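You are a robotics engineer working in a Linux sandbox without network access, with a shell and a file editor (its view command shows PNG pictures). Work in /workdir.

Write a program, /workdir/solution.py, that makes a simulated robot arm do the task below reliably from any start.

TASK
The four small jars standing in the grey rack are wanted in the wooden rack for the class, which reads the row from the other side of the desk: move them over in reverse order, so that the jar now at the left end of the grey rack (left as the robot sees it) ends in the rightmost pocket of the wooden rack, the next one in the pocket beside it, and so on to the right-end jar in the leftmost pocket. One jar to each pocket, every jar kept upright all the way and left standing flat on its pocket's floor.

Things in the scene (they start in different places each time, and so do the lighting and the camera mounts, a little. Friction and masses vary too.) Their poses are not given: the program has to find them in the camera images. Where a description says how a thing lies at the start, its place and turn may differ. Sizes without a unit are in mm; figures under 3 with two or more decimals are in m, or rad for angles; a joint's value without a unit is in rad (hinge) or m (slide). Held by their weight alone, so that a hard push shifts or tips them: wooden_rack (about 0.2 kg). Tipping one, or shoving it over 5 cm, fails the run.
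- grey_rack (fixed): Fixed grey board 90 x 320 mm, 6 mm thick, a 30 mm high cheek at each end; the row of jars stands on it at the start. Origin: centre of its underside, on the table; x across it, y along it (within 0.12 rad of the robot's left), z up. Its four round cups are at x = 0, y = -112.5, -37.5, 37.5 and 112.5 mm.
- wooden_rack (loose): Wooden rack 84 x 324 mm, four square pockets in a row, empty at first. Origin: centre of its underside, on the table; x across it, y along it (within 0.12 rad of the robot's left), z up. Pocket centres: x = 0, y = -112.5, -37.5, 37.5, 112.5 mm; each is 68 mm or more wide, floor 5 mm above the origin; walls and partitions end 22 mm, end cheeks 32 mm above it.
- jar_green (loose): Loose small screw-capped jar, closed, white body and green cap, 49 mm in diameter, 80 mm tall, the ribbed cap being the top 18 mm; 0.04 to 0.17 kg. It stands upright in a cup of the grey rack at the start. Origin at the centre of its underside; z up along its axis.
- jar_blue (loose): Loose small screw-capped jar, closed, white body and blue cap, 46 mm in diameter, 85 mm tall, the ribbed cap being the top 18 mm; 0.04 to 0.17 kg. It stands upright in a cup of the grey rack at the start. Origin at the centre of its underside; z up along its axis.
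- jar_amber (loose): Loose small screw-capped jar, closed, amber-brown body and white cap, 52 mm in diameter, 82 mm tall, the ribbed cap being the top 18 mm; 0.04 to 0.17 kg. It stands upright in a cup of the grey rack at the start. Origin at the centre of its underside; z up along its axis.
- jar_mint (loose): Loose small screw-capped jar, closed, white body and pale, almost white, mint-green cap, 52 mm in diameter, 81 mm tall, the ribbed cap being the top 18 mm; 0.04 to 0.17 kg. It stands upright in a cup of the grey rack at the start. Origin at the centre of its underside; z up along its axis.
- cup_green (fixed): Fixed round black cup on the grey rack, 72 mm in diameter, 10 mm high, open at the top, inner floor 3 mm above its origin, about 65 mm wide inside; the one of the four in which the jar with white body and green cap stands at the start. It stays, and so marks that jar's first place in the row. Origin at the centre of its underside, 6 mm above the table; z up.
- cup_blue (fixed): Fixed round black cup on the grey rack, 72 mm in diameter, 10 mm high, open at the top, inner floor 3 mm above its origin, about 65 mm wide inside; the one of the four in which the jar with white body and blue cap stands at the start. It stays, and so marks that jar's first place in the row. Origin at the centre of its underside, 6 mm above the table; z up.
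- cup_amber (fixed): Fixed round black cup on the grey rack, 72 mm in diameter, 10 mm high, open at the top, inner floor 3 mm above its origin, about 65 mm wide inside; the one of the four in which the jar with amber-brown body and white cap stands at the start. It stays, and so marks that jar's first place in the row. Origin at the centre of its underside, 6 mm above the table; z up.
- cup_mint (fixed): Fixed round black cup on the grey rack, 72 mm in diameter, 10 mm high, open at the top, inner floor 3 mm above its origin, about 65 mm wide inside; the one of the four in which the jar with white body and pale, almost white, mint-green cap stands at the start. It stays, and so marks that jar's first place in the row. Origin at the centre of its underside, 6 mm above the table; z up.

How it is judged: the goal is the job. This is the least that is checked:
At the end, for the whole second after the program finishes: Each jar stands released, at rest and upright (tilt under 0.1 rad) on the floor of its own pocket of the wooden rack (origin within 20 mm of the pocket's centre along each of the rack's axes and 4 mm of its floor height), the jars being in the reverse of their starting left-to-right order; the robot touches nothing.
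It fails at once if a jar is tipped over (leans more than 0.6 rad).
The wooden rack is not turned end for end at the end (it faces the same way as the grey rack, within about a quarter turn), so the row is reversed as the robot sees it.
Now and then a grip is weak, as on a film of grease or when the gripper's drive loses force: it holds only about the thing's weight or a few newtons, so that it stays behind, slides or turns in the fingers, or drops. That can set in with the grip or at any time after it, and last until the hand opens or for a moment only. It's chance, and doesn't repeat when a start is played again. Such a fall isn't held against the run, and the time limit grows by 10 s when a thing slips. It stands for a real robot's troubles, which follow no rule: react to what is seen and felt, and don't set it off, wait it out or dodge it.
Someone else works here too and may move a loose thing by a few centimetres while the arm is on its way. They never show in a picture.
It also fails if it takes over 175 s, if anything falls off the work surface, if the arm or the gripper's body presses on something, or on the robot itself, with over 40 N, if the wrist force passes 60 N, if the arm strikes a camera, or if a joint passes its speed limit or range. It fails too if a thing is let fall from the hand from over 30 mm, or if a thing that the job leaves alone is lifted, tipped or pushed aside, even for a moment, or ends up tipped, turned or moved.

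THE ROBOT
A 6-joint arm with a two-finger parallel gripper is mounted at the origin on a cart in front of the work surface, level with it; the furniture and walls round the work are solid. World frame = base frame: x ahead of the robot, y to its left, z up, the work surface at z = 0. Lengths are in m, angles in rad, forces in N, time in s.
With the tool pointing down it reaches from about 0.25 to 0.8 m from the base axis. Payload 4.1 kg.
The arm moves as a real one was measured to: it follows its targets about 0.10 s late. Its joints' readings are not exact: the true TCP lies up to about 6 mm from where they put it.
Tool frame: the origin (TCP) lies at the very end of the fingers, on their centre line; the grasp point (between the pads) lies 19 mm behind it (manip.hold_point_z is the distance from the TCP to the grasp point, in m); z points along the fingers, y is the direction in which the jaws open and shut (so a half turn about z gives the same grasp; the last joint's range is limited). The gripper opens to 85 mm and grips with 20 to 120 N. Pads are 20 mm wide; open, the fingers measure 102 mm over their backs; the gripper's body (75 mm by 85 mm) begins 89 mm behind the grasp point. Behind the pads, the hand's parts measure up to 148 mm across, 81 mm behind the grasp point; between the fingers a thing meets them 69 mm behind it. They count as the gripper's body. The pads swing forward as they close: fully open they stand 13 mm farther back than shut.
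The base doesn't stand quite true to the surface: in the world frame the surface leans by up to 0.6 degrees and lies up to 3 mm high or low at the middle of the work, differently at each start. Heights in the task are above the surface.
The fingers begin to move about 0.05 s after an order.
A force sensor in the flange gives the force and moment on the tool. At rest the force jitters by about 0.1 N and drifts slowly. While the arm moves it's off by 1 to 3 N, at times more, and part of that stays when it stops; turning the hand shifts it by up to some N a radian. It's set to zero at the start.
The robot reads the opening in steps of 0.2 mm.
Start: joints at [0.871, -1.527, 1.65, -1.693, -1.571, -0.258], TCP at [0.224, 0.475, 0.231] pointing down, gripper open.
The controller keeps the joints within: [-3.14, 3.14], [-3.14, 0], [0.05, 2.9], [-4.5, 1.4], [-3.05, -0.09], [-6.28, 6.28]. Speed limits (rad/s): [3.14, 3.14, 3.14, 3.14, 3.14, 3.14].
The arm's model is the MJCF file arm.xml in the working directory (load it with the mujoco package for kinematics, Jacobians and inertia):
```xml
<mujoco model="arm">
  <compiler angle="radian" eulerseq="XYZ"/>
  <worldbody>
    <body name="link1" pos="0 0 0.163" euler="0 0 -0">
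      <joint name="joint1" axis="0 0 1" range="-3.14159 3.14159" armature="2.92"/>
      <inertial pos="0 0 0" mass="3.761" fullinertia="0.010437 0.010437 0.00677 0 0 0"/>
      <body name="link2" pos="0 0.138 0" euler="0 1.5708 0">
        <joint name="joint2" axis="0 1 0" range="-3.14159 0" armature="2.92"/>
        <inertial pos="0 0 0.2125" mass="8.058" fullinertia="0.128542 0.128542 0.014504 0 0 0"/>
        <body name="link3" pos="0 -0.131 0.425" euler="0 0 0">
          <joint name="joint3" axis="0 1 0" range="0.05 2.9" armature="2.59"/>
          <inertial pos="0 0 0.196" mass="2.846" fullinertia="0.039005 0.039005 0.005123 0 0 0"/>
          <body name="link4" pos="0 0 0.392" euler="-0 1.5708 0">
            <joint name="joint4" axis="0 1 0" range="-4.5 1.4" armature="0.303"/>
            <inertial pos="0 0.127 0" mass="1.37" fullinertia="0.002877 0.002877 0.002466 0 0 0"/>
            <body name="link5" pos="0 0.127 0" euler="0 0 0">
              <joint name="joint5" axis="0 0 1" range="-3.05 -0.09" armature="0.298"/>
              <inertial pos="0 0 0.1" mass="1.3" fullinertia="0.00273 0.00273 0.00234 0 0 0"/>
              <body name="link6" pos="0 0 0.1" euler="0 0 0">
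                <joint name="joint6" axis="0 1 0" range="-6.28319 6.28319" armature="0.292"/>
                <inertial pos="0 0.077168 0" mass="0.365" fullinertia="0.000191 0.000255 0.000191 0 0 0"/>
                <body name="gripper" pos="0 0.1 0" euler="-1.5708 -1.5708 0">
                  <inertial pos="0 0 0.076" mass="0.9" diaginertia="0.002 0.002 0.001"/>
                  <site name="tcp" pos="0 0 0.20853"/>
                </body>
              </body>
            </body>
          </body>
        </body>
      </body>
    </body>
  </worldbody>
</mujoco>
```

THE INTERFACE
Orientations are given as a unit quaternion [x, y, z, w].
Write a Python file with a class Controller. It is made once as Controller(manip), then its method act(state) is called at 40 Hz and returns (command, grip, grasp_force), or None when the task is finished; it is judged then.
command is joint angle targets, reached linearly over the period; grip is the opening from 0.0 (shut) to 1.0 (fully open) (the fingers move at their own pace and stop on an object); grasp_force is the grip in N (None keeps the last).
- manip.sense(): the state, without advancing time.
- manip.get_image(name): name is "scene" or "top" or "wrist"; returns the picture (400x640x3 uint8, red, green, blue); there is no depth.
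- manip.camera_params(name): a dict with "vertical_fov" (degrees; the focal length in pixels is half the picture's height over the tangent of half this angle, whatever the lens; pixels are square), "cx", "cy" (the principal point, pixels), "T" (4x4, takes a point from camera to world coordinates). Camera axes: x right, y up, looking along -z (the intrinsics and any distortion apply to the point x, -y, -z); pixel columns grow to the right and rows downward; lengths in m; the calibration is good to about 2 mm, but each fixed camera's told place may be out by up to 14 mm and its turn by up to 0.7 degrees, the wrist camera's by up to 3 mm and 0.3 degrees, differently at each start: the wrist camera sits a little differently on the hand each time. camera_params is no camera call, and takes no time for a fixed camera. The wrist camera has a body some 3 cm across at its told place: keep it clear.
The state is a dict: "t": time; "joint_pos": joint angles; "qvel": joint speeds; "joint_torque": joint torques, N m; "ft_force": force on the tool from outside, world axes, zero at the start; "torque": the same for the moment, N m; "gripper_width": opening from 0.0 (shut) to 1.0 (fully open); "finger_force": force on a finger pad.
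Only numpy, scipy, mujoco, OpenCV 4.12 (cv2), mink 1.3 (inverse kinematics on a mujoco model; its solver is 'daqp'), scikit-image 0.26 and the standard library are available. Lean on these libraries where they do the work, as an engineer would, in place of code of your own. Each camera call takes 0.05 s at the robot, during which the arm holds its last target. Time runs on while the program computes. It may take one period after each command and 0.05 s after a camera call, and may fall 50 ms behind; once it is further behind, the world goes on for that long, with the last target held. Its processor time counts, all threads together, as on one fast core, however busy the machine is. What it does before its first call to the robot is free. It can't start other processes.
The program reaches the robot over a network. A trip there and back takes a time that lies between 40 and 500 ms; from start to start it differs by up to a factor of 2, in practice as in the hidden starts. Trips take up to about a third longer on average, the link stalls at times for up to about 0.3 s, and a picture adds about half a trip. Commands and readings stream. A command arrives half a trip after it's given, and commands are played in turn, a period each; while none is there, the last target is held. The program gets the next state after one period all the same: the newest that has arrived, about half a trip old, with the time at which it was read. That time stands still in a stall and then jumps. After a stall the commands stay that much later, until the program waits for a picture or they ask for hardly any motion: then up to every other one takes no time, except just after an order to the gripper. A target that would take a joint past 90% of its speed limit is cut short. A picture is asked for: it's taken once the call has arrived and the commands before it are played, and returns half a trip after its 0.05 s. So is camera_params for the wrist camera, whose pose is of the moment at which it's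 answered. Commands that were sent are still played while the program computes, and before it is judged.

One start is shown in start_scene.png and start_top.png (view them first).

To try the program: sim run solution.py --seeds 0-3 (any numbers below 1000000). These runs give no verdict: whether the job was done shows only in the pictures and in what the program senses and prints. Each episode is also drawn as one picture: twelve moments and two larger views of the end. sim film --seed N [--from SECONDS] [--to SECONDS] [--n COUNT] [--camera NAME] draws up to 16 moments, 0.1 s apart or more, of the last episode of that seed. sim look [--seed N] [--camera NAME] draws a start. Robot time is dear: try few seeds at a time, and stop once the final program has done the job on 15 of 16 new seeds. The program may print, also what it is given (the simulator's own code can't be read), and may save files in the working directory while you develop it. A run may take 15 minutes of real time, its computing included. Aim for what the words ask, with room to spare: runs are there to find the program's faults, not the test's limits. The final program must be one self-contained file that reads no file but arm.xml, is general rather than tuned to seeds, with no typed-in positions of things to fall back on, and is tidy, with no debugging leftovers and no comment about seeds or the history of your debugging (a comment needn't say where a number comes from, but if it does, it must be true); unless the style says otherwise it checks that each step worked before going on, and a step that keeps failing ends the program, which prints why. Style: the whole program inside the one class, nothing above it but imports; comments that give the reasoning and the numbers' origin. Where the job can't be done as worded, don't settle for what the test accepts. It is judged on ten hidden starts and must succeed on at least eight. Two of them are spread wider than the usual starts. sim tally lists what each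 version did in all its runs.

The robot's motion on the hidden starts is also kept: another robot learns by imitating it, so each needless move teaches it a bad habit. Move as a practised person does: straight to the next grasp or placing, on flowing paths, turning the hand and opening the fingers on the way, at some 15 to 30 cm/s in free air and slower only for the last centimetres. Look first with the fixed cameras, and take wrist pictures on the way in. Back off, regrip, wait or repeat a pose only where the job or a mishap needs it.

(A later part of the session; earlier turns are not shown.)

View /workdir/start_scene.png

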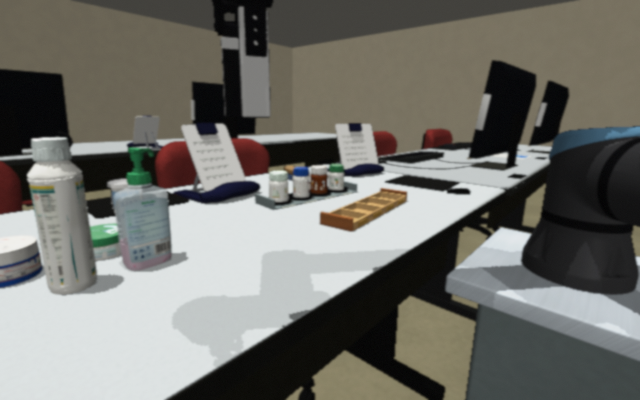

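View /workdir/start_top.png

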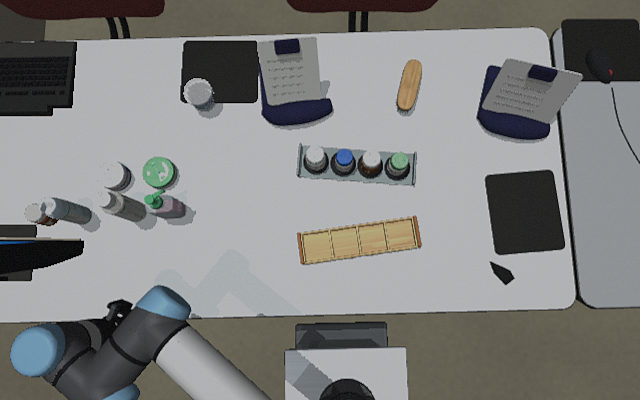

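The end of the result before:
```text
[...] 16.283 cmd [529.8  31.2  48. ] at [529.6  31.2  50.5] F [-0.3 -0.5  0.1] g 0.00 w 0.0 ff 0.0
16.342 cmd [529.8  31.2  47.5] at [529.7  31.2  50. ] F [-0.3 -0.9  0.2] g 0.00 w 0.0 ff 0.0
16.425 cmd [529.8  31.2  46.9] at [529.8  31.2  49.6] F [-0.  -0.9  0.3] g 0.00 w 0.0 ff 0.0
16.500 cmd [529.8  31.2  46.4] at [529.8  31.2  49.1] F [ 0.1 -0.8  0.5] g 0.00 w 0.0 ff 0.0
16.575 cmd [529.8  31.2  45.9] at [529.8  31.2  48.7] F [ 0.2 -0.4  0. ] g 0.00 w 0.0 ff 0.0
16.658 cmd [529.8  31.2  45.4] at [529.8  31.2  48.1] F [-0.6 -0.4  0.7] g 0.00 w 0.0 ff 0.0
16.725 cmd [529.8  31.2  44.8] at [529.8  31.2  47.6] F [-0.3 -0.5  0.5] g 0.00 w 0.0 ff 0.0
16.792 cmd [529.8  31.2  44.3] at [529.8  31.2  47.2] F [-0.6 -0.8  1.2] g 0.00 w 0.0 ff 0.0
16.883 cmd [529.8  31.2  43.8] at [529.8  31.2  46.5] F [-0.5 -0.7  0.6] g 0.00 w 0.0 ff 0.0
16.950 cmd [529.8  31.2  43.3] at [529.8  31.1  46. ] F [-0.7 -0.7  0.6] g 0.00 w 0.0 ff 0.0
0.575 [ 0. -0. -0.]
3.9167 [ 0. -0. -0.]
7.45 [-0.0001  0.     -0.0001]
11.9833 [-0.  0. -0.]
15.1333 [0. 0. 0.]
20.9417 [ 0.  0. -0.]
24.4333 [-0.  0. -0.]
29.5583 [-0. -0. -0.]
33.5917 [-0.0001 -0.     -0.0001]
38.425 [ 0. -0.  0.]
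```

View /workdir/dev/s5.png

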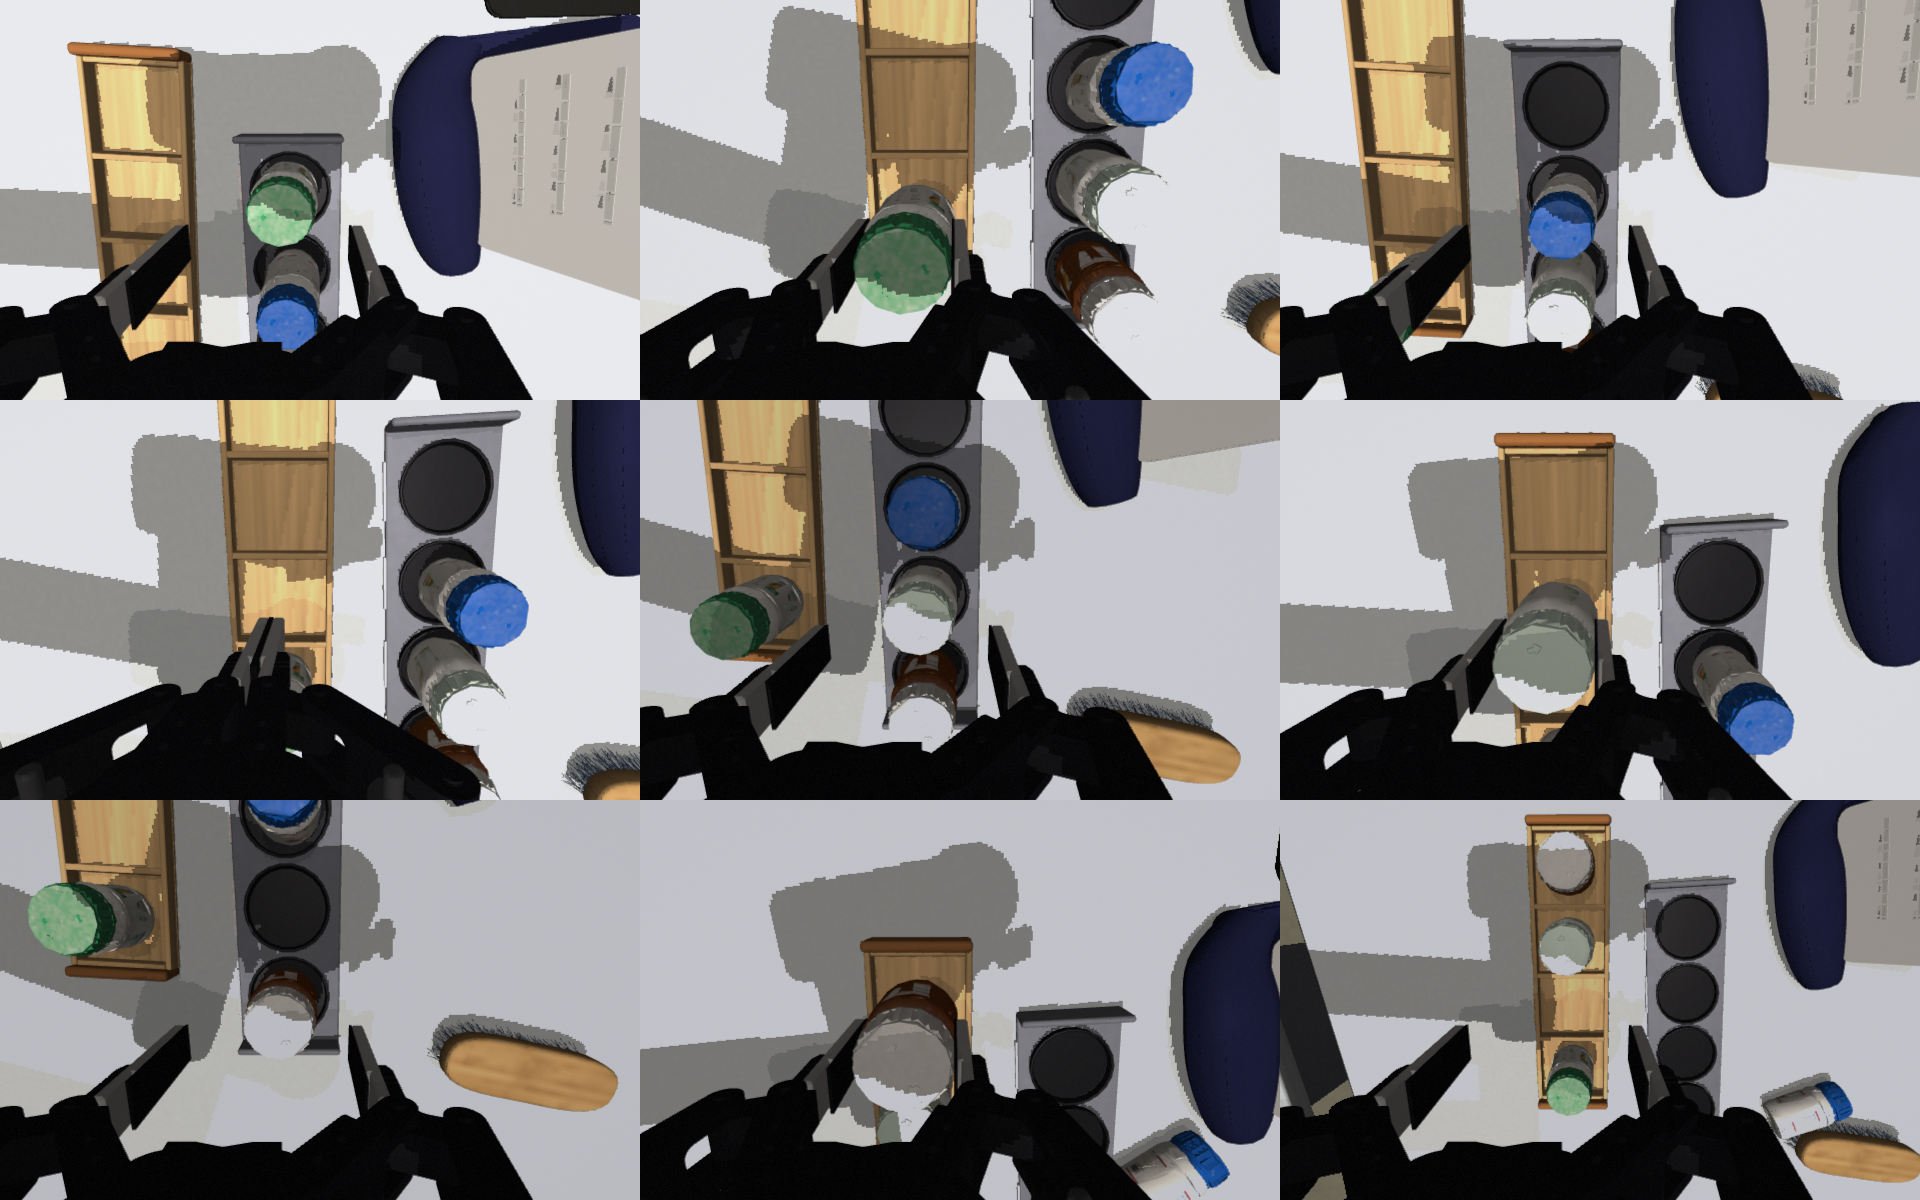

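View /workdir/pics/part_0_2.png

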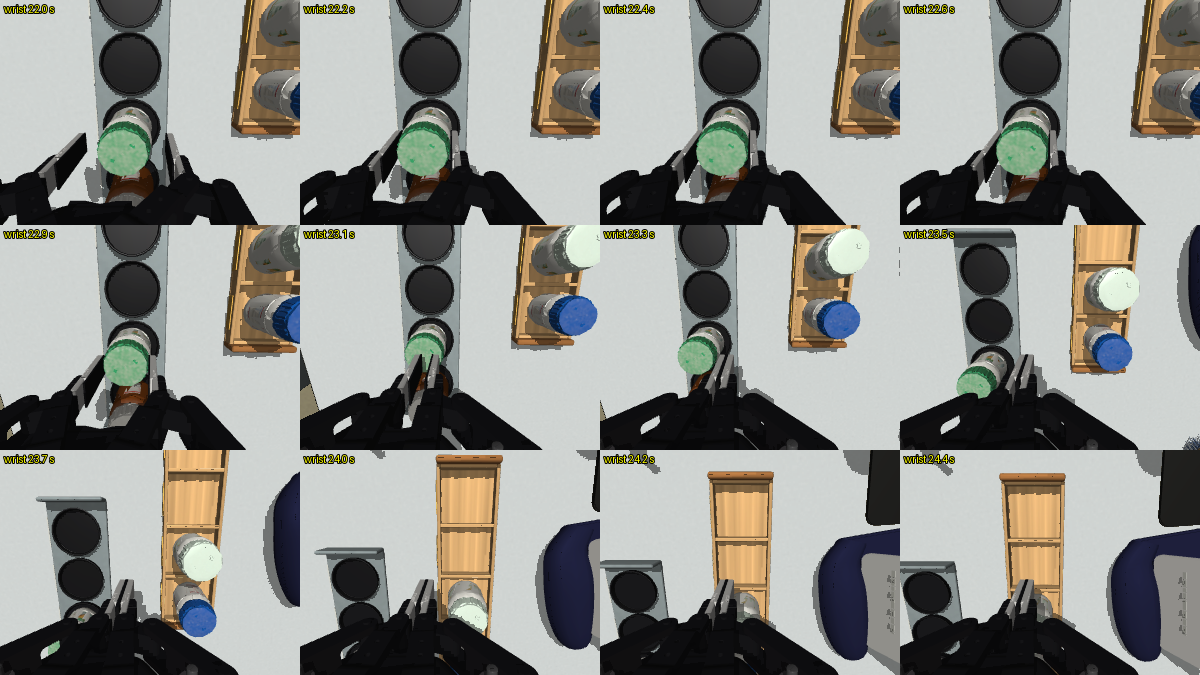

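```bash
cd /workdir; cat > solution.py <<'E'
from types import SimpleNamespace

import cv2
import mink
import mujoco
import numpy as np
from scipy.interpolate import BSpline
from scipy.spatial.transform import Rotation


class Controller:
    """Moves the four jars from the grey rack to the wooden rack, in reverse order.

    The top camera finds both racks roughly. One wrist picture above each jar places the grasp. One
    above each pocket shows the rack and the held jar together, so that the errors of the camera
    mount and the joints cancel, and a moved rack or a slid jar is seen before it matters.

    The job is a generator that yields once per control period. A rack is (x, y, z, yaw).
    """

    # From the task's description.
    PERIOD = 0.025
    STROKE = 0.085
    ROW = np.array([0.1125, 0.0375, -0.0375, -0.1125])  # cups and pockets, left to right
    CUP_FLOOR = 0.009
    POCKET_FLOOR = 0.005
    # Radius, height and cap radius (the last fitted to wrist pictures). The amber and the mint jar
    # differ by 1 mm only and the order goes by place, so both count as "white".
    SIZES = {"blue": (0.023, 0.085, 0.0225), "green": (0.0245, 0.080, 0.023), "white": (0.026, 0.0815, 0.0245)}

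    GRIP_FORCE = 20.0   # the gripper's least, and over ten times the heaviest jar's weight
    GRIP_DEPTH = 0.038  # fingertips below the lid: the whole pad bears, above the jar's middle
    HOVER = 0.125       # fingertips about 3 cm above the lids
    CARRY = 0.060       # a carried jar's underside: a short fall, yet over the walls if it slides
    SPEED = 0.28
    ACCEL = 0.9
    # Pressing a jar down was measured at 13 N/mm and is felt some 0.4 s late. A target that leads
    # the newest reading by no more than this keeps the press near 25 N even if the link stalls.
    LEAD = 0.0018
    JAR_SEEN = 0.4      # least outline score that counts as a jar
    TRIES = 4
    UP = np.array([0.0, 0.0, 1.0])

    def __init__(self, manip):
        self.manip = manip
        model = mujoco.MjModel.from_xml_path("arm.xml")
        self.arm = mink.Configuration(model)  # the commanded joints
        self.scratch = mink.Configuration(model)
        self.task = mink.FrameTask("tcp", "site", 1.0, 1.0)
        self.grip = 1.0
        self.aligned = False    # whether the top camera's offset has been taken out
        self.floor_errors = []  # felt minus seen height of the pocket floors so far
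        self.script = self._job()

    def act(self, state):
        self.state = state
        try:
            next(self.script)
        except StopIteration:
            return None
        except RuntimeError as why:
            print("Stopped:", why)
            return None
        return self.arm.q, self.grip, self.GRIP_FORCE

    # ------------------------------------------------------------------ the job

    def _job(self):
        """Left jar first: all other jars then stand to the right of both ends of each carry."""
        self._survey()
        todo = self.jars
        for _ in range(self.TRIES):
            for jar in todo:
                yield from self._transfer(jar)
            todo = yield from self._inspect()
            if not todo:
                print("Done: the four jars stand in the wooden rack in reverse order.")
                return
        raise RuntimeError(f"{todo[0].name} does not stay in its pocket")

    def _transfer(self, jar):
        for _ in range(self.TRIES):
            yield from self._approach(jar)
            if (yield from self._grasp(jar)) and (yield from self._carry(jar)) and (yield from self._place(jar)):
                return
        raise RuntimeError(f"{jar.name} could not be moved in {self.TRIES} tries")

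    def _approach(self, jar):
        """Fly over the jar, opening and turning the hand on the way, and find it exactly."""
        self.grip = 1.0
        # The first search covers the top camera's worst error, about 30 mm. The second one is
        # wider and from higher up, where the hand's shadow falls elsewhere.
        for height, reach in ((self.HOVER, 0.06 if jar.dropped else 0.033), (self.HOVER + 0.05, 0.09)):
            yield from self._move(self._free_path(np.array([*jar.base[:2], height])), self._grasp_turn(jar))
            view = yield from self._look()
            if self.aligned:
                self._track_wood(view)
            base, score = self._fit_jar(view, jar, reach if self.aligned else min(reach, 0.039))
            if score > self.JAR_SEEN:
                break
        else:
            raise RuntimeError(f"{jar.name} is not to be seen standing; it may have fallen over")
        if not self.aligned:
            shift = base - jar.base
            self.grey[:3] += shift
            self.wood[:3] += shift
            for other in self.jars:
                other.base = other.base + shift
            self.aligned = True
            self._track_wood(view)
        jar.base, jar.dropped = base, False

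    def _grasp(self, jar):
        grasp = jar.base + (jar.height - self.GRIP_DEPTH) * self.UP
        above = np.array([*grasp[:2], self.HOVER - 0.008])
        yield from self._move([above, above - 0.02 * self.UP, grasp], self._grasp_turn(jar), speed=0.18)
        self.grip = 0.0
        if (yield from self._wait(lambda: self._gripping(jar) or self._empty())) and not self._empty():
            jar.placed = False
            return True
        print(f"The fingers did not close properly on {jar.name}.")
        yield from self._release(jar)
        return False

    def _carry(self, jar):
        """Lift the jar and bring it over its pocket. False if it has to be grasped anew."""
        start, home = self.pos, jar.base
        goal = self._on(self.wood, [0, jar.pocket, self.CARRY + jar.height - self.GRIP_DEPTH])

        def trouble():
            # Once the jar has left its place, the best place for a weakly held jar is its pocket.
            weak = self.state["finger_force"] < 0.5 * self.GRIP_FORCE and self.pos[2] > start[2] + 0.001
            return self._empty() or (weak and np.linalg.norm((self.pos - start)[:2]) < 0.003)

        if not (yield from self._move(self._carry_path(jar, goal), self._down(self.wood[3]), until=trouble)):
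            return True
        if not self._empty():
            view = yield from self._look()
            if not self._empty():
                print(f"The grip on {jar.name} is weak; setting it back to grip anew.")
                held = self._fit_held(view, jar)
                yield from self._lower(np.array([*start[:2], max(start[2], home[2] - held[2])]), self.rot, 0.004)
                yield from self._release(jar)
                return False
        self._note_drop(jar)
        return False

    def _place(self, jar):
        """Look at rack and jar, set the jar on the pocket's floor and let go."""
        for _ in range(self.TRIES):
            view = yield from self._look()
            seen = self._track_wood(view)
            if self._empty():
                self._note_drop(jar)
                return False
            spot = self._on(self.wood, [0, jar.pocket, self.POCKET_FLOOR])
            goal = spot - self._fit_held(view, jar)
            rot = self._down(self.wood[3])
            if seen and np.linalg.norm((spot - self.pos)[:2]) < 0.012:
                break
            if seen:
                # The rack has been moved and may be moving still: follow it and look again.
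                yield from self._move([[*spot[:2], self.pos[2]]], rot)
            else:
                yield from self._find_wood_again(jar)
        else:
            raise RuntimeError("the wooden rack cannot be located")
        # Seen heights are good to about 2 mm, and better once a floor has been felt.
        bias, margin = (np.mean(self.floor_errors), 0.0015) if self.floor_errors else (0.0, 0.0025)
        felt = yield from self._lower(goal + bias * self.UP, rot, margin)
        if self._empty():
            # This near the pocket it has most likely dropped in, and is then left there.
            self._note_drop(jar)
            yield from self._approach(jar)
            jar.placed = self._in_pocket(jar)
            return jar.placed
        if felt is not None and abs(felt - goal[2]) < 0.005:
            self.floor_errors.append(felt - goal[2])
        yield from self._release(jar)
        jar.base, jar.placed = spot, felt is None or felt - goal[2] < 0.010  # walls stand 17 mm higher
        return jar.placed

    def _find_wood_again(self, jar):
        """Raise the held jar over the others and look at the rack's left end, which it can't hide."""
        low, high = self.pos[2], self.pos[2] + 0.10
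        lookout = self._on(self.wood, [0, 0.06, 0])
        yield from self._move([[*self.pos[:2], high - 0.04], [*self.pos[:2], high], [*lookout[:2], high]])
        if not self._track_wood((yield from self._look())):
            raise RuntimeError("the wooden rack is no longer to be seen")
        x, y, _ = self._on(self.wood, [0, jar.pocket, 0])
        yield from self._move([[x, y, high], [x, y, high - 0.04], [x, y, low]], self._down(self.wood[3]))

    def _lower(self, goal, rot, margin):
        """Go down to `margin` above the goal, then feel for the floor. Returns the height felt."""
        rest = self.state["ft_force"][2]

        def touching():
            return self.state["ft_force"][2] - rest > 4.0  # in motion the sensor is off by up to 3 N

        near = goal + margin * self.UP
        if self.pos[2] > near[2]:
            above = [*goal[:2], 0.8 * self.pos[2] + 0.2 * near[2]]
            yield from self._move([above, (above + near) / 2, near], rot, speed=0.12)
        # A weakly held jar slides in the fingers before the floor is felt, hence the bound.
        for _ in range(round(4.0 / self.PERIOD)):
            reached = self._tool(self.state["joint_pos"])[2, 3]
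            if touching() and reached < near[2] + 0.002:
                self._command(np.array([*self.pos[:2], reached + 0.0003]), self.rot)
                return reached
            firm = self.state["finger_force"] > 0.5 * self.GRIP_FORCE
            if self._empty() or reached < goal[2] - (0.005 if firm else 0.0):
                break
            z = max(self.pos[2] - 0.005 * self.PERIOD, min(reached, near[2]) - self.LEAD)
            self._command(np.array([*self.pos[:2], min(z, self.pos[2])]), self.rot)
            yield
        return None

    def _release(self, jar):
        self.grip = 1.0
        if not (yield from self._wait(lambda: self._opening() > 2 * jar.radius + 0.001)):
            raise RuntimeError("the gripper does not open")

    def _note_drop(self, jar):
        print(f"{jar.name} slipped out of the fingers; looking for it.")
        jar.base = np.array([*self.last_held[:2], jar.base[2]])
        jar.dropped = True

    def _inspect(self):
        """Withdraw to where the wrist camera sees the whole row. Returns the jars not in place."""
        yield from self._move([[*self.pos[:2], 0.10], [*self.pos[:2], 0.17], self._on(self.wood, [0, 0, 0.21])],
                              self._down(self.wood[3]))
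        view = yield from self._look()
        self._track_wood(view)
        for jar in self.jars:
            jar.base, score = self._fit_jar(view, jar, 0.018)
            jar.placed = score > self.JAR_SEEN and self._in_pocket(jar)
        return [jar for jar in self.jars if not jar.placed]

    def _in_pocket(self, jar):
        """Between the walls, 35 mm from the pocket's centre, give or take 3 mm for the measurement."""
        return np.abs(self._within(self.wood, jar.base)[:2] - [0, jar.pocket]).max() < 0.038 - jar.radius

    # ------------------------------------------------------------------ the hand

    def _opening(self):
        return self.state["gripper_width"] * self.STROKE

    def _empty(self):
        return self._opening() < 0.038  # the thinnest jar reads 43 mm

    def _gripping(self, jar):
        return self.state["finger_force"] > 1.0 and abs(self._opening() - 2 * jar.radius + 0.003) < 0.005

    def _wait(self, done):
        """Hold still until `done`, for at most 2 s: a stroke, the longest trip and a stall."""
        for _ in range(round(2.0 / self.PERIOD)):
            yield
            if done():
                return True
        return False

    def _grasp_turn(self, jar):
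        """Jaws across the row; for a stray jar, the least turn at which the fingers miss the rest."""
        others = self._others(jar)

        def room(turn):
            jaw = 0.047 * self._down(self.grey[3] + turn)[:2, 1]  # middle of an open finger
            gap = min(np.linalg.norm(others - jar.base[:2] - side * jaw, axis=1).min() for side in (-1, 1))
            return min(gap, 0.048) - 0.001 * abs(turn)

        return self._down(self.grey[3] + max(np.linspace(-1.5, 1.5, 13), key=room))

    def _others(self, jar):
        return np.array([other.base[:2] for other in self.jars if other is not jar])

    # ------------------------------------------------------------------ frames and motion

    @staticmethod
    def _down(yaw):
        """Tool pointing down, jaws across a rack of this yaw, wrist camera on the left."""
        c, s = np.cos(yaw), np.sin(yaw)
        return np.array([[-s, c, 0], [c, s, 0], [0, 0, -1.0]])

    @staticmethod
    def _on(rack, points):
        """Rack coordinates to world; broadcasts over racks and points."""
        rack, p = np.asarray(rack), np.asarray(points, float)
        c, s = np.cos(rack[..., 3]), np.sin(rack[..., 3])
        return np.stack([rack[..., 0] + c * p[..., 0] - s * p[..., 1],
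                         rack[..., 1] + s * p[..., 0] + c * p[..., 1],
                         rack[..., 2] + p[..., 2]], -1)

    def _within(self, rack, point):
        return self._on([0, 0, 0, -rack[3]], point - rack[:3])

    def _tool(self, joints):
        self.scratch.update(np.asarray(joints))
        return self.scratch.get_transform_frame_to_world("tcp", "site").as_matrix()

    def _free_path(self, goal):
        """Way of the empty hand to a point above the jars."""
        x, y, z = self.pos
        if not self.aligned:
            # Bottles stand ahead of the start pose: swing in from the robot's side and come down late.
            return [[0.7 * x + 0.3 * goal[0], 0.3 * y + 0.7 * goal[1], z], goal + 0.07 * self.UP, goal]
        if z < self.HOVER - 0.03:
            # The fingers are beside a jar: straight up until they are past its lid.
            top = np.array([x, y, self.HOVER + 0.01])
            return [[x, y, self.HOVER - 0.025], top, 0.7 * top + 0.3 * goal, goal] if np.linalg.norm(
                (goal - top)[:2]) > 0.01 else [goal]
        return [[x, y, goal[2]], goal]

    def _carry_path(self, jar, goal):
        """Straight up for the pads' length, so that a jar which stays behind is not dragged over,
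        then out of one row and into the other on the gentlest curve that misses the other jars."""
        start = self.pos
        top = np.array([*start[:2], goal[2] + 0.014])
        across = np.array([goal[0] - start[0], 0, 0])
        for out, into in ((0.3, 0.3), (0.6, 0.3), (0.3, 0.6), (0.8, 0.15), (0.15, 0.8)):
            points = [start + 0.03 * self.UP, top, top + out * across, goal - into * across, goal]
            gaps = np.linalg.norm(self._curve(points)[:, None, :2] - self._others(jar), axis=2)
            # 70 mm between centres leaves 18 mm of air; neighbours in a row may stand a little closer.
            if np.all(gaps.min(0) > np.minimum(0.07, gaps[[0, -1]].min(0) - 0.003)):
                return points
        high = goal[2] + 0.075  # no way round: over the lids
        return [[*start[:2], high - 0.04], [*start[:2], high], [*goal[:2], high], [*goal[:2], high - 0.04], goal]

    def _curve(self, points):
        """The polygon from the present target through the points, with its corners rounded."""
        points = np.array([self.pos, *points], float)
        order = min(2, len(points) - 1)
        knots = np.r_[np.zeros(order), np.linspace(0, 1, len(points) - order + 1), np.ones(order)]
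        return BSpline(knots, points, order)(np.linspace(0, 1, 160))

    def _move(self, points, rot=None, speed=SPEED, until=None):
        """Follow the curve from rest to rest, turning to `rot`. True if `until` cut it short."""
        path, start = self._curve(points), self.rot
        turn = Rotation.from_matrix((start if rot is None else rot) @ start.T).as_rotvec()
        steps = np.diff(path, axis=0)
        # A radian of turn counts as 0.15 m of way, which keeps the wrist under 2 rad/s.
        length = np.linalg.norm(steps, axis=1) + 1e-9
        ds = length * max(1.0, 0.15 * np.linalg.norm(turn) / length.sum())
        s = np.r_[0, np.cumsum(ds)]
        bend = np.linalg.norm(np.diff(steps / ds[:, None], axis=0), axis=1) / ds[1:]
        # Fastest profile within the limits on speed and on acceleration along and across the path.
        limit = np.r_[0, np.minimum(speed ** 2, 1.5 * self.ACCEL / (bend + 1e-6)), 0]
        v = np.sqrt((limit + 2 * self.ACCEL * np.abs(s[:, None] - s)).min(1))
        t = np.r_[0, np.cumsum(2 * ds / (v[1:] + v[:-1]))]
        ticks = np.interp(np.arange(0, t[-1] + self.PERIOD, self.PERIOD), t, s)
        done, braking = 0.0, None
        for stride in np.convolve(np.diff(ticks), np.ones(5) / 5):  # the average limits the jerk
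            if braking is not None:
                braking -= 2 * self.ACCEL * self.PERIOD ** 2
                if braking <= 0:
                    break
                stride = min(stride, braking)
            done += stride
            self._command(np.array([np.interp(done, s, axis) for axis in path.T]),
                          Rotation.from_rotvec(turn * done / s[-1]).as_matrix() @ start)
            yield
            if braking is None and until and until():
                braking = stride
        return braking is not None

    def _command(self, pos, rot):
        self.pos, self.rot = pos, rot
        self.task.set_target(mink.SE3.from_rotation_and_translation(mink.SO3.from_matrix(rot), pos))
        for _ in range(2):
            self.arm.integrate_inplace(mink.solve_ik(self.arm, [self.task], 1.0, "daqp", 1e-6), 1.0)
        if np.linalg.norm(self.task.compute_error(self.arm)) > 0.005:
            raise RuntimeError(f"the arm cannot reach {pos.round(3)}")

    # ------------------------------------------------------------------ pictures

    def _look(self):
        """A wrist picture. Two periods and the call's own 0.05 s let the arm make up its 0.1 s lag."""
        yield
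        yield
        return self._picture("wrist")

    def _picture(self, name):
        lens = self.lenses[name]
        pose = self._tool(self.arm.q) @ self.mount if name == "wrist" else np.asarray(lens["T"])
        view = self._view(self.manip.get_image(name).astype(np.float32), pose, lens)
        self.state = self.manip.sense()
        return view

    @staticmethod
    def _view(rgb, pose, lens):
        """A picture with its camera, and layers that change little between light and shade."""
        red, blue = rgb[..., 0], rgb[..., 2]
        # The grey desk fills most of any picture, so the median gives the light's tint.
        blue = blue * np.median((red[::8, ::8] + 1) / (blue[::8, ::8] + 1))
        return SimpleNamespace(
            pose=pose, centre=np.array([lens["cx"], lens["cy"]]),
            focal=0.5 * len(rgb) / np.tan(np.radians(lens["vertical_fov"]) / 2),
            rgb=rgb, log=np.log(rgb + 12), warmth=red - blue,
            wood=np.clip(((red - blue) / (red + blue + 10) - 0.06) / 0.14, 0, 1))

    def _sample(self, view, layer, points):
        """The layer's values at an (n, m) array of world points; NaN outside the picture."""
        p = (points - view.pose[:3, 3]) @ view.pose[:3, :3]
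        pixels = (view.centre + view.focal * p[..., :2] / p[..., 2:] * [-1, 1]).astype(np.float32)
        return cv2.remap(layer, pixels, None, cv2.INTER_LINEAR,
                         borderMode=cv2.BORDER_CONSTANT, borderValue=(np.nan,) * 4)

    def _step(self, view, layer, inner, outer):
        return np.nan_to_num(self._sample(view, layer, inner) - self._sample(view, layer, outer))

    @staticmethod
    def _grid(*axes):
        """All combinations of offsets; each axis is (reach, step), or None to stay at zero."""
        spans = [np.arange(-round(a[0] / a[1]), round(a[0] / a[1]) + 1) * a[1] if a else [0.0] for a in axes]
        return np.stack(np.meshgrid(*spans, indexing="ij"), -1).reshape(-1, len(axes))

    # ------------------------------------------------------------------ the first look, from the top

    def _survey(self):
        self.lenses = {name: self.manip.camera_params(name) for name in ("top", "wrist")}
        self.arm.update(np.asarray(self.state["joint_pos"]))
        tool = self._tool(self.arm.q)
        self.pos, self.rot = tool[:3, 3], tool[:3, :3]
        self.mount = np.linalg.inv(tool) @ self.lenses["wrist"]["T"]  # asked once: each call costs a trip
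        for _ in range(self.TRIES):
            view = self._picture("top")
            self.grey, grey_match = self._find_rack(view, view.rgb.max(2) / 255, self._grey_pattern)
            self.wood, wood_match = self._find_rack(view, view.wood, self._wood_pattern)
            if grey_match > 0.45 and wood_match > 0.7:  # they usually reach about 0.7 and 0.95
                break
        else:
            raise RuntimeError("the top camera does not show both racks")
        bases = self._on(self.grey, [[0, y, self.CUP_FLOOR] for y in self.ROW])
        lids = bases[:, None] + 0.082 * self.UP + self._grid((0.009, 0.003), (0.009, 0.003), None)
        red, green, blue = np.median(self._sample(view, view.log, lids), axis=1).T
        caps = {np.argmax(blue - red): "blue", np.argmax(green - np.maximum(red, blue)): "green"}
        self.jars = []
        for k, base in enumerate(bases):
            cap = caps.get(k, "white")
            radius, height, cap_radius = self.SIZES[cap]
            self.jars.append(SimpleNamespace(
                name=f"jar {k + 1} ({cap} cap)", radius=radius, height=height, cap_radius=cap_radius,
                base=base, pocket=-self.ROW[k], placed=False, dropped=False))

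    def _find_rack(self, view, layer, pattern):
        """Best correlation of a rack's pattern with a plan view of the desk within reach."""
        cell, rows, cols = 0.003, 26, 62  # the pattern takes in about 3 cm of desk round the rack
        x, y = np.meshgrid(np.arange(0.2, 0.86, cell), np.arange(-0.58, 0.58, cell), indexing="ij")
        plan = np.nan_to_num(self._sample(view, layer, np.stack([x, y, np.full_like(x, 0.02)], -1)))
        a, b = np.mgrid[-rows:rows + 1, -cols:cols + 1] * cell
        variance = cv2.blur(plan ** 2, a.shape[::-1]) - cv2.blur(plan, a.shape[::-1]) ** 2
        spread = np.sqrt(variance + 1e-3)[rows:-rows, cols:-cols]  # the floor keeps bare desk from matching
        best, rack = -1.0, None
        for yaw in np.arange(-0.3, 0.301, 0.02):
            c, s = np.cos(yaw), np.sin(yaw)
            template = pattern(c * a + s * b, c * b - s * a).astype(np.float32)
            match = cv2.matchTemplate(plan, template, cv2.TM_CCOEFF) / (template.size * template.std() * spread)
            _, score, _, (j, i) = cv2.minMaxLoc(match)
            if score > best:
                best, rack = score, np.array([x[i + rows, 0], y[0, j + cols], 0.0, yaw])
        return rack, best

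    def _grey_pattern(self, x, y):
        """Brightness relative to the desk: light jars in black cups on a grey board."""
        r = np.hypot(x[..., None], y[..., None] - self.ROW).min(-1)
        return np.select([r < 0.022, r < 0.036, (abs(x) < 0.045) & (abs(y) < 0.16)], [0.75, 0.15, 0.7], 1.0)

    @staticmethod
    def _wood_pattern(x, y):
        return (abs(x) < 0.042) & (abs(y) < 0.162)

    # ------------------------------------------------------------------ jars in wrist pictures

    def _best_outline(self, view, jar, bases, tilt=np.eye(3)):
        """Of the places given, the one where the jar's outline lies best on edges, and its score (0-1)."""
        eye = (view.pose[:3, 3] - bases.mean(0)) @ tilt
        side = np.arccos(min(1.0, jar.radius / np.hypot(*eye[:2])))
        # Outline points (angle from the side that faces the camera, radius, height, runs upward):
        # the lid's rim and, unless seen from straight above, the foot, the cap's skirt and the flanks.
        outline = [(a, jar.cap_radius, jar.height - 0.001, 0) for a in np.linspace(0.8, 2 * np.pi - 0.8, 30)]
        if side > 0.5:
            outline += [(a, jar.radius - 0.0005, 0.002, 0) for a in np.linspace(-side, side, 16)]
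            outline += [(a, jar.cap_radius, jar.height - 0.018, 0) for a in np.linspace(-side, side, 8)]
            outline += [(a, jar.radius, z, 1) for a in (-side, side) for z in np.linspace(0.01, 0.055, 4)]
        angle, radius, height, upward = np.array(outline).T[..., None]
        angle = angle + np.arctan2(eye[1], eye[0])
        out, axis = np.hstack([np.cos(angle), np.sin(angle), 0 * angle]) @ tilt.T, tilt[:, 2]
        points = bases[:, None] + radius * out + height * axis
        gap = 1.3 * (eye[2] - height) / view.focal  # 1.3 pixels to either side

        def contrast(direction):
            step = self._step(view, view.log, points - gap * direction, points + gap * direction)
            return np.sqrt(np.einsum("ijk,ijk->ij", step, step))

        # A true edge changes across the outline and not along it; labels and ribs change both ways.
        edge = np.maximum(0, contrast(out) - contrast(np.where(upward, axis, np.cross(axis, out))))
        scores = (edge / (edge + 0.2)).mean(1)
        return bases[scores.argmax()], scores.max()

    def _fit_jar(self, view, jar, reach):
        """The standing jar within `reach` of where it is expected, and its score."""
        bases = jar.base + self._grid((reach, 0.0015), (reach, 0.0015), None)
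        bases = bases[np.linalg.norm(bases[:, None, :2] - self._others(jar), axis=2).min(1) > 0.038]
        # The outline's shape depends on the line of sight, so a wide search goes tile by tile.
        tiles = np.round((bases - jar.base) / 0.04) @ [100, 1, 0]
        base, _ = max((self._best_outline(view, jar, bases[tiles == tile]) for tile in np.unique(tiles)),
                      key=lambda fit: fit[1])
        return self._best_outline(view, jar, base + self._grid((0.002, 0.0005), (0.002, 0.0005), None))

    def _fit_held(self, view, jar):
        """From the TCP to the held jar's underside (its lowest point, for the height)."""
        hang = self.pos - (jar.height - self.GRIP_DEPTH / 2) * self.UP  # as if it had slid half way out
        slides = self._grid((0.009, 0.001), (0.003, 0.0015), (0.028, 0.002)) @ self.rot.T
        base, _ = self._best_outline(view, jar, hang + slides)
        fine = self._grid((0.0015, 0.0005), (0.001, 0.0005), (0.003, 0.0005)) @ self.rot.T
        base, score = self._best_outline(view, jar, base + fine)
        # It can also have swung between the pads; that is believed only if it fits clearly better.
        lid, best, dip = base + jar.height * self.UP, score + 0.05, 0.0
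        for lean in (-0.3, -0.2, -0.1, 0.1, 0.2, 0.3):
            tilt = Rotation.from_rotvec(lean * self.rot[:, 1]).as_matrix()
            near = self._grid((0.003, 0.001), None, (0.006, 0.001)) @ self.rot.T
            foot, score = self._best_outline(view, jar, lid - jar.height * tilt[:, 2] + near, tilt)
            if score > best:
                base, best, dip = foot, score, jar.radius * abs(np.sin(lean))
        return base - dip * self.UP - self.pos

    # ------------------------------------------------------------------ the wooden rack in wrist pictures

    def _rim_score(self, view, racks, points, outward):
        """For each rack pose, how many of these outline points have wood inside and none outside."""
        def step(layer, gap):
            return self._step(view, layer, self._on(racks[:, None], points - gap * outward),
                              self._on(racks[:, None], points + gap * outward))

        # The share of the colour change that falls in the middle peaks on the edge itself,
        # whatever the brightness on either side.
        centred = np.clip(step(view.warmth, 0.0006) / np.maximum(step(view.warmth, 0.002), 5), 0, 1)
        return (np.maximum(step(view.wood, 0.002), 0) * (1 + centred) / 2).sum(1)

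    def _sides(self, view, racks):
        # A wall's outline is its foot if the camera sees its outer face, else its rounded top.
        eye = self._within(racks.mean(0), view.pose[:3, 3])
        points = np.array([[0.042 * s, y, 0.0 if s * eye[0] > 0.042 else 0.020]
                           for s in (-1, 1) for y in np.linspace(-0.145, 0.145, 40)])
        return self._rim_score(view, racks, points, np.sign(points) * [1, 0, 0])

    def _ends(self, view, racks):
        eye = self._within(racks.mean(0), view.pose[:3, 3])
        points = np.array([[x, 0.162 * s, 0.0 if s * eye[1] > 0.162 else 0.029]
                           for s in (-1, 1) for x in np.linspace(-0.03, 0.03, 13)])
        return self._rim_score(view, racks, points, np.sign(points) * [0, 1, 0])

    def _partitions(self, view, racks):
        """A partition's top is a straight ridge 4 mm wide, lighter than the wood on both sides."""
        points = np.array([[x, y, 0.021] for y in (-0.075, 0, 0.075) for x in np.linspace(-0.03, 0.03, 13)])
        crest, left, right = (self._on(racks[:, None], points + [0, y, 0]) for y in (0, 0.0028, -0.0028))
        rise = np.minimum(self._step(view, view.log, crest, left), self._step(view, view.log, crest, right))[..., 1]
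        rise = np.maximum(rise, 0) * np.nan_to_num(self._sample(view, view.wood, crest))
        rise = np.median(rise.reshape(len(racks), 3, -1), axis=2)
        return 13 * (rise / (rise + 0.05)).sum(1)

    def _track_wood(self, view):
        """Fit the wooden rack near its last pose. False, with no change, if too little of it shows."""
        across, along = [self._sides], [self._ends, self._partitions]
        rack = self.wood
        for parts, axes in ((across, ((0.06, 0.003), None, None, (0.24, 0.03))),
                            (across, ((0.004, 0.001), None, None, (0.03, 0.005))),
                            (along, (None, (0.06, 0.0005), None, None)),
                            (across, ((0.002, 0.0005), None, (0.008, 0.002), (0.01, 0.005))),
                            (across, ((0.0006, 0.0002), None, (0.002, 0.0005), (0.004, 0.002))),
                            (along, (None, (0.004, 0.0005), None, None))):
            shifts = self._grid(*axes)
            racks = np.c_[self._on(rack, shifts[:, :3]), rack[3] + shifts[:, 3]]
            rack = racks[sum(part(view, racks) for part in parts).argmax()]
        sides, ends, partitions = (part(view, rack[None])[0] for part in across + along)
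        # Partitions repeat every 75 mm, so a large shift along the row needs an end in sight.
        slid = abs(self._within(self.wood, rack[:3])[1])
        if sides < 12 or not (ends > 5 or (partitions > 4 and slid < 0.025)):
            return False
        for jar in self.jars:
            if jar.placed:
                jar.base = self._on(rack, self._within(self.wood, jar.base))
        self.wood = rack
        return True
E
python - <<'E'
s=open('/workdir/solution.py').read()
s=s.replace('''        self.state = state
        try:''','''        self.state = state
        if state["finger_force"] > 1.0 and not self._empty():
            self.last_held = self._tool(state["joint_pos"])[:3, 3]  # where to look if the jar drops
        try:''')
open('/workdir/solution.py','w').write(s)
E
cat > dev/t2.py <<'E'
from lg import *
import time
for n,felt in [(340523,[-5.6,-7.3,-7.5,-8.5]),(309925,[-3.3,0,-5.9,-5.3])]:
    P,T=load(n)
    for i,p in enumerate(P[1:]):
        C.jars=[SimpleNamespace(placed=False,**j) for j in p['jars']]; C.wood=p['wood'].copy(); C.pos,C.rot=p['pos'],p['rot']
        for j in C.jars: j.radius,j.height,j.cap_radius=C.SIZES[j.cap]
        t=time.process_time(); v=C._view(p['rgb'].astype(np.float32),p['pose'],p['lens']); ok=C._track_wood(v); t1=time.process_time()-t
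        g=C._grid(None,(.06,.0005),None); r=np.c_[C._on(C.wood,g),g[:,0]+C.wood[3]]; sc=C._ends(v,r)+C._partitions(v,r)
        print(i,ok,C.wood,np.array([f(v,C.wood[None])[0] for f in (C._sides,C._ends,C._partitions)]).round(1),'2nd %.1f'%sc[abs(g[:,1])>.004].max(),'%.3f'%t1,end=' ')
        t=time.process_time()
        if i==8: print([round(float(C._fit_jar(v,j,.018)[1]),2) for j in C.jars]); continue
        j=C.jars[i//2]
        if i%2==0:
            b,s=C._fit_jar(v,j,.033); t=time.process_time()-t; g=j.base+C._grid((.036,.0015),(.036,.0015),None)
            print(j.cap,'%.2f 2nd %.2f t %.3f'%(s,C._best_outline(v,j,g[np.linalg.norm(g-b,axis=1)>.006])[1],t))
        else:
            h=C._fit_held(v,j); t=time.process_time()-t
            z=[C._tool(s['joint_pos'])[2,3] for s,_,_ in T if p['st']['t']<s['t']<p['st']['t']+5 and s['ft_force'][2]-p['st']['ft_force'][2]>4]
            print('HELD',j.cap,h+(j.height-.038)*C.UP,'%.2f'%C._best_outline(v,j,(h+C.pos)[None])[1],'t %.3f'%t,'err',z and round((z[0]-(C.wood[2]+.005-h[2]))*1000,1))
E
python dev/t2.py
```

```text
0 True [ 0.6704  0.0768  0.004  -0.077 ] [35.6 10.7  5.3] 2nd 2.4 0.058 green 0.63 2nd 0.47 t 0.028
1 True [ 0.6703  0.0774  0.0055 -0.08  ] [39.2  0.  14.1] 2nd 1.9 0.038 HELD green [0.0005 0.0005 0.002 ] 0.65 t 0.055 err -2.6
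2 True [ 0.6685  0.0785  0.005  -0.076 ] [46.5  7.3 17.8] 2nd 1.6 0.038 blue 0.70 2nd 0.40 t 0.027
3 True [ 0.6703  0.0774  0.005  -0.08  ] [42.9  0.6 16. ] 2nd 1.0 0.037 HELD blue [ 0.0004 -0.0015  0.    ] 0.62 t 0.051 err -4.3
4 True [ 0.6674  0.0776  0.004  -0.075 ] [45.7  0.3 18.1] 2nd 1.4 0.037 white 0.60 2nd 0.41 t 0.026
5 True [ 0.67    0.0769  0.0055 -0.08  ] [36.3 11.9  5.3] 2nd 0.6 0.036 HELD white [0.0005 0.0005 0.0015] 0.66 t 0.047 err -3.1
6 True [ 0.6668  0.0767  0.005  -0.074 ] [28.3  9.4 13.8] 2nd 2.7 0.038 white 0.59 2nd 0.42 t 0.025
7 True [ 0.6708  0.0769  0.0055 -0.079 ] [17.5 10.2  0. ] 2nd 0.3 0.036 HELD white [ 0.0005  0.0005 -0.0005] 0.53 t 0.047 err -5.0
8 True [ 0.6684  0.0755  0.0065 -0.078 ] [63.2 14.2  9.9] 2nd 0.9 0.035 [0.61, 0.57, 0.75, 0.63]
0 True [ 0.5354  0.0612 -0.0005 -0.113 ] [56.5 11.1  6.1] 2nd 2.0 0.036 green 0.75 2nd 0.48 t 0.025
1 True [ 0.5359  0.06    0.0015 -0.115 ] [41.5  0.   8.5] 2nd 2.4 0.037 HELD green [ 0.001  -0.0001  0.0015] 0.71 t 0.052 err -2.3
2 True [ 0.5357  0.0615  0.     -0.115 ] [61.1  1.4 20.1] 2nd 1.3 0.037 blue 0.72 2nd 0.49 t 0.025
3 True [ 0.5363  0.061   0.002  -0.116 ] [49.2  0.2 10.1] 2nd 1.5 0.035 HELD blue [-0.0008 -0.0337  0.0025] 0.23 t 0.047 err []
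4 True [ 0.5365  0.0609 -0.     -0.116 ] [43.1  5.  22.4] 2nd 1.1 0.036 white 0.65 2nd 0.46 t 0.026
5 True [ 0.5361  0.061   0.003  -0.114 ] [36.2  7.2  8.3] 2nd 0.6 0.037 HELD white [ 0.0015 -0.0002 -0.002 ] 0.64 t 0.047 err -4.4
6 True [ 0.5366  0.0599 -0.     -0.118 ] [24.3 10.5 11.4] 2nd 0.6 0.036 white 0.60 2nd 0.47 t 0.026
7 True [ 0.536  0.06   0.004 -0.118] [18.9 11.5  0. ] 2nd 3.2 0.039 HELD white [ 0.0011  0.0009 -0.0015] 0.70 t 0.046 err -3.3
8 True [ 0.5362  0.059   0.004  -0.115 ] [63.5 11.2 11.5] 2nd 1.6 0.037 [0.66, 0.35, 0.66, 0.8]
```

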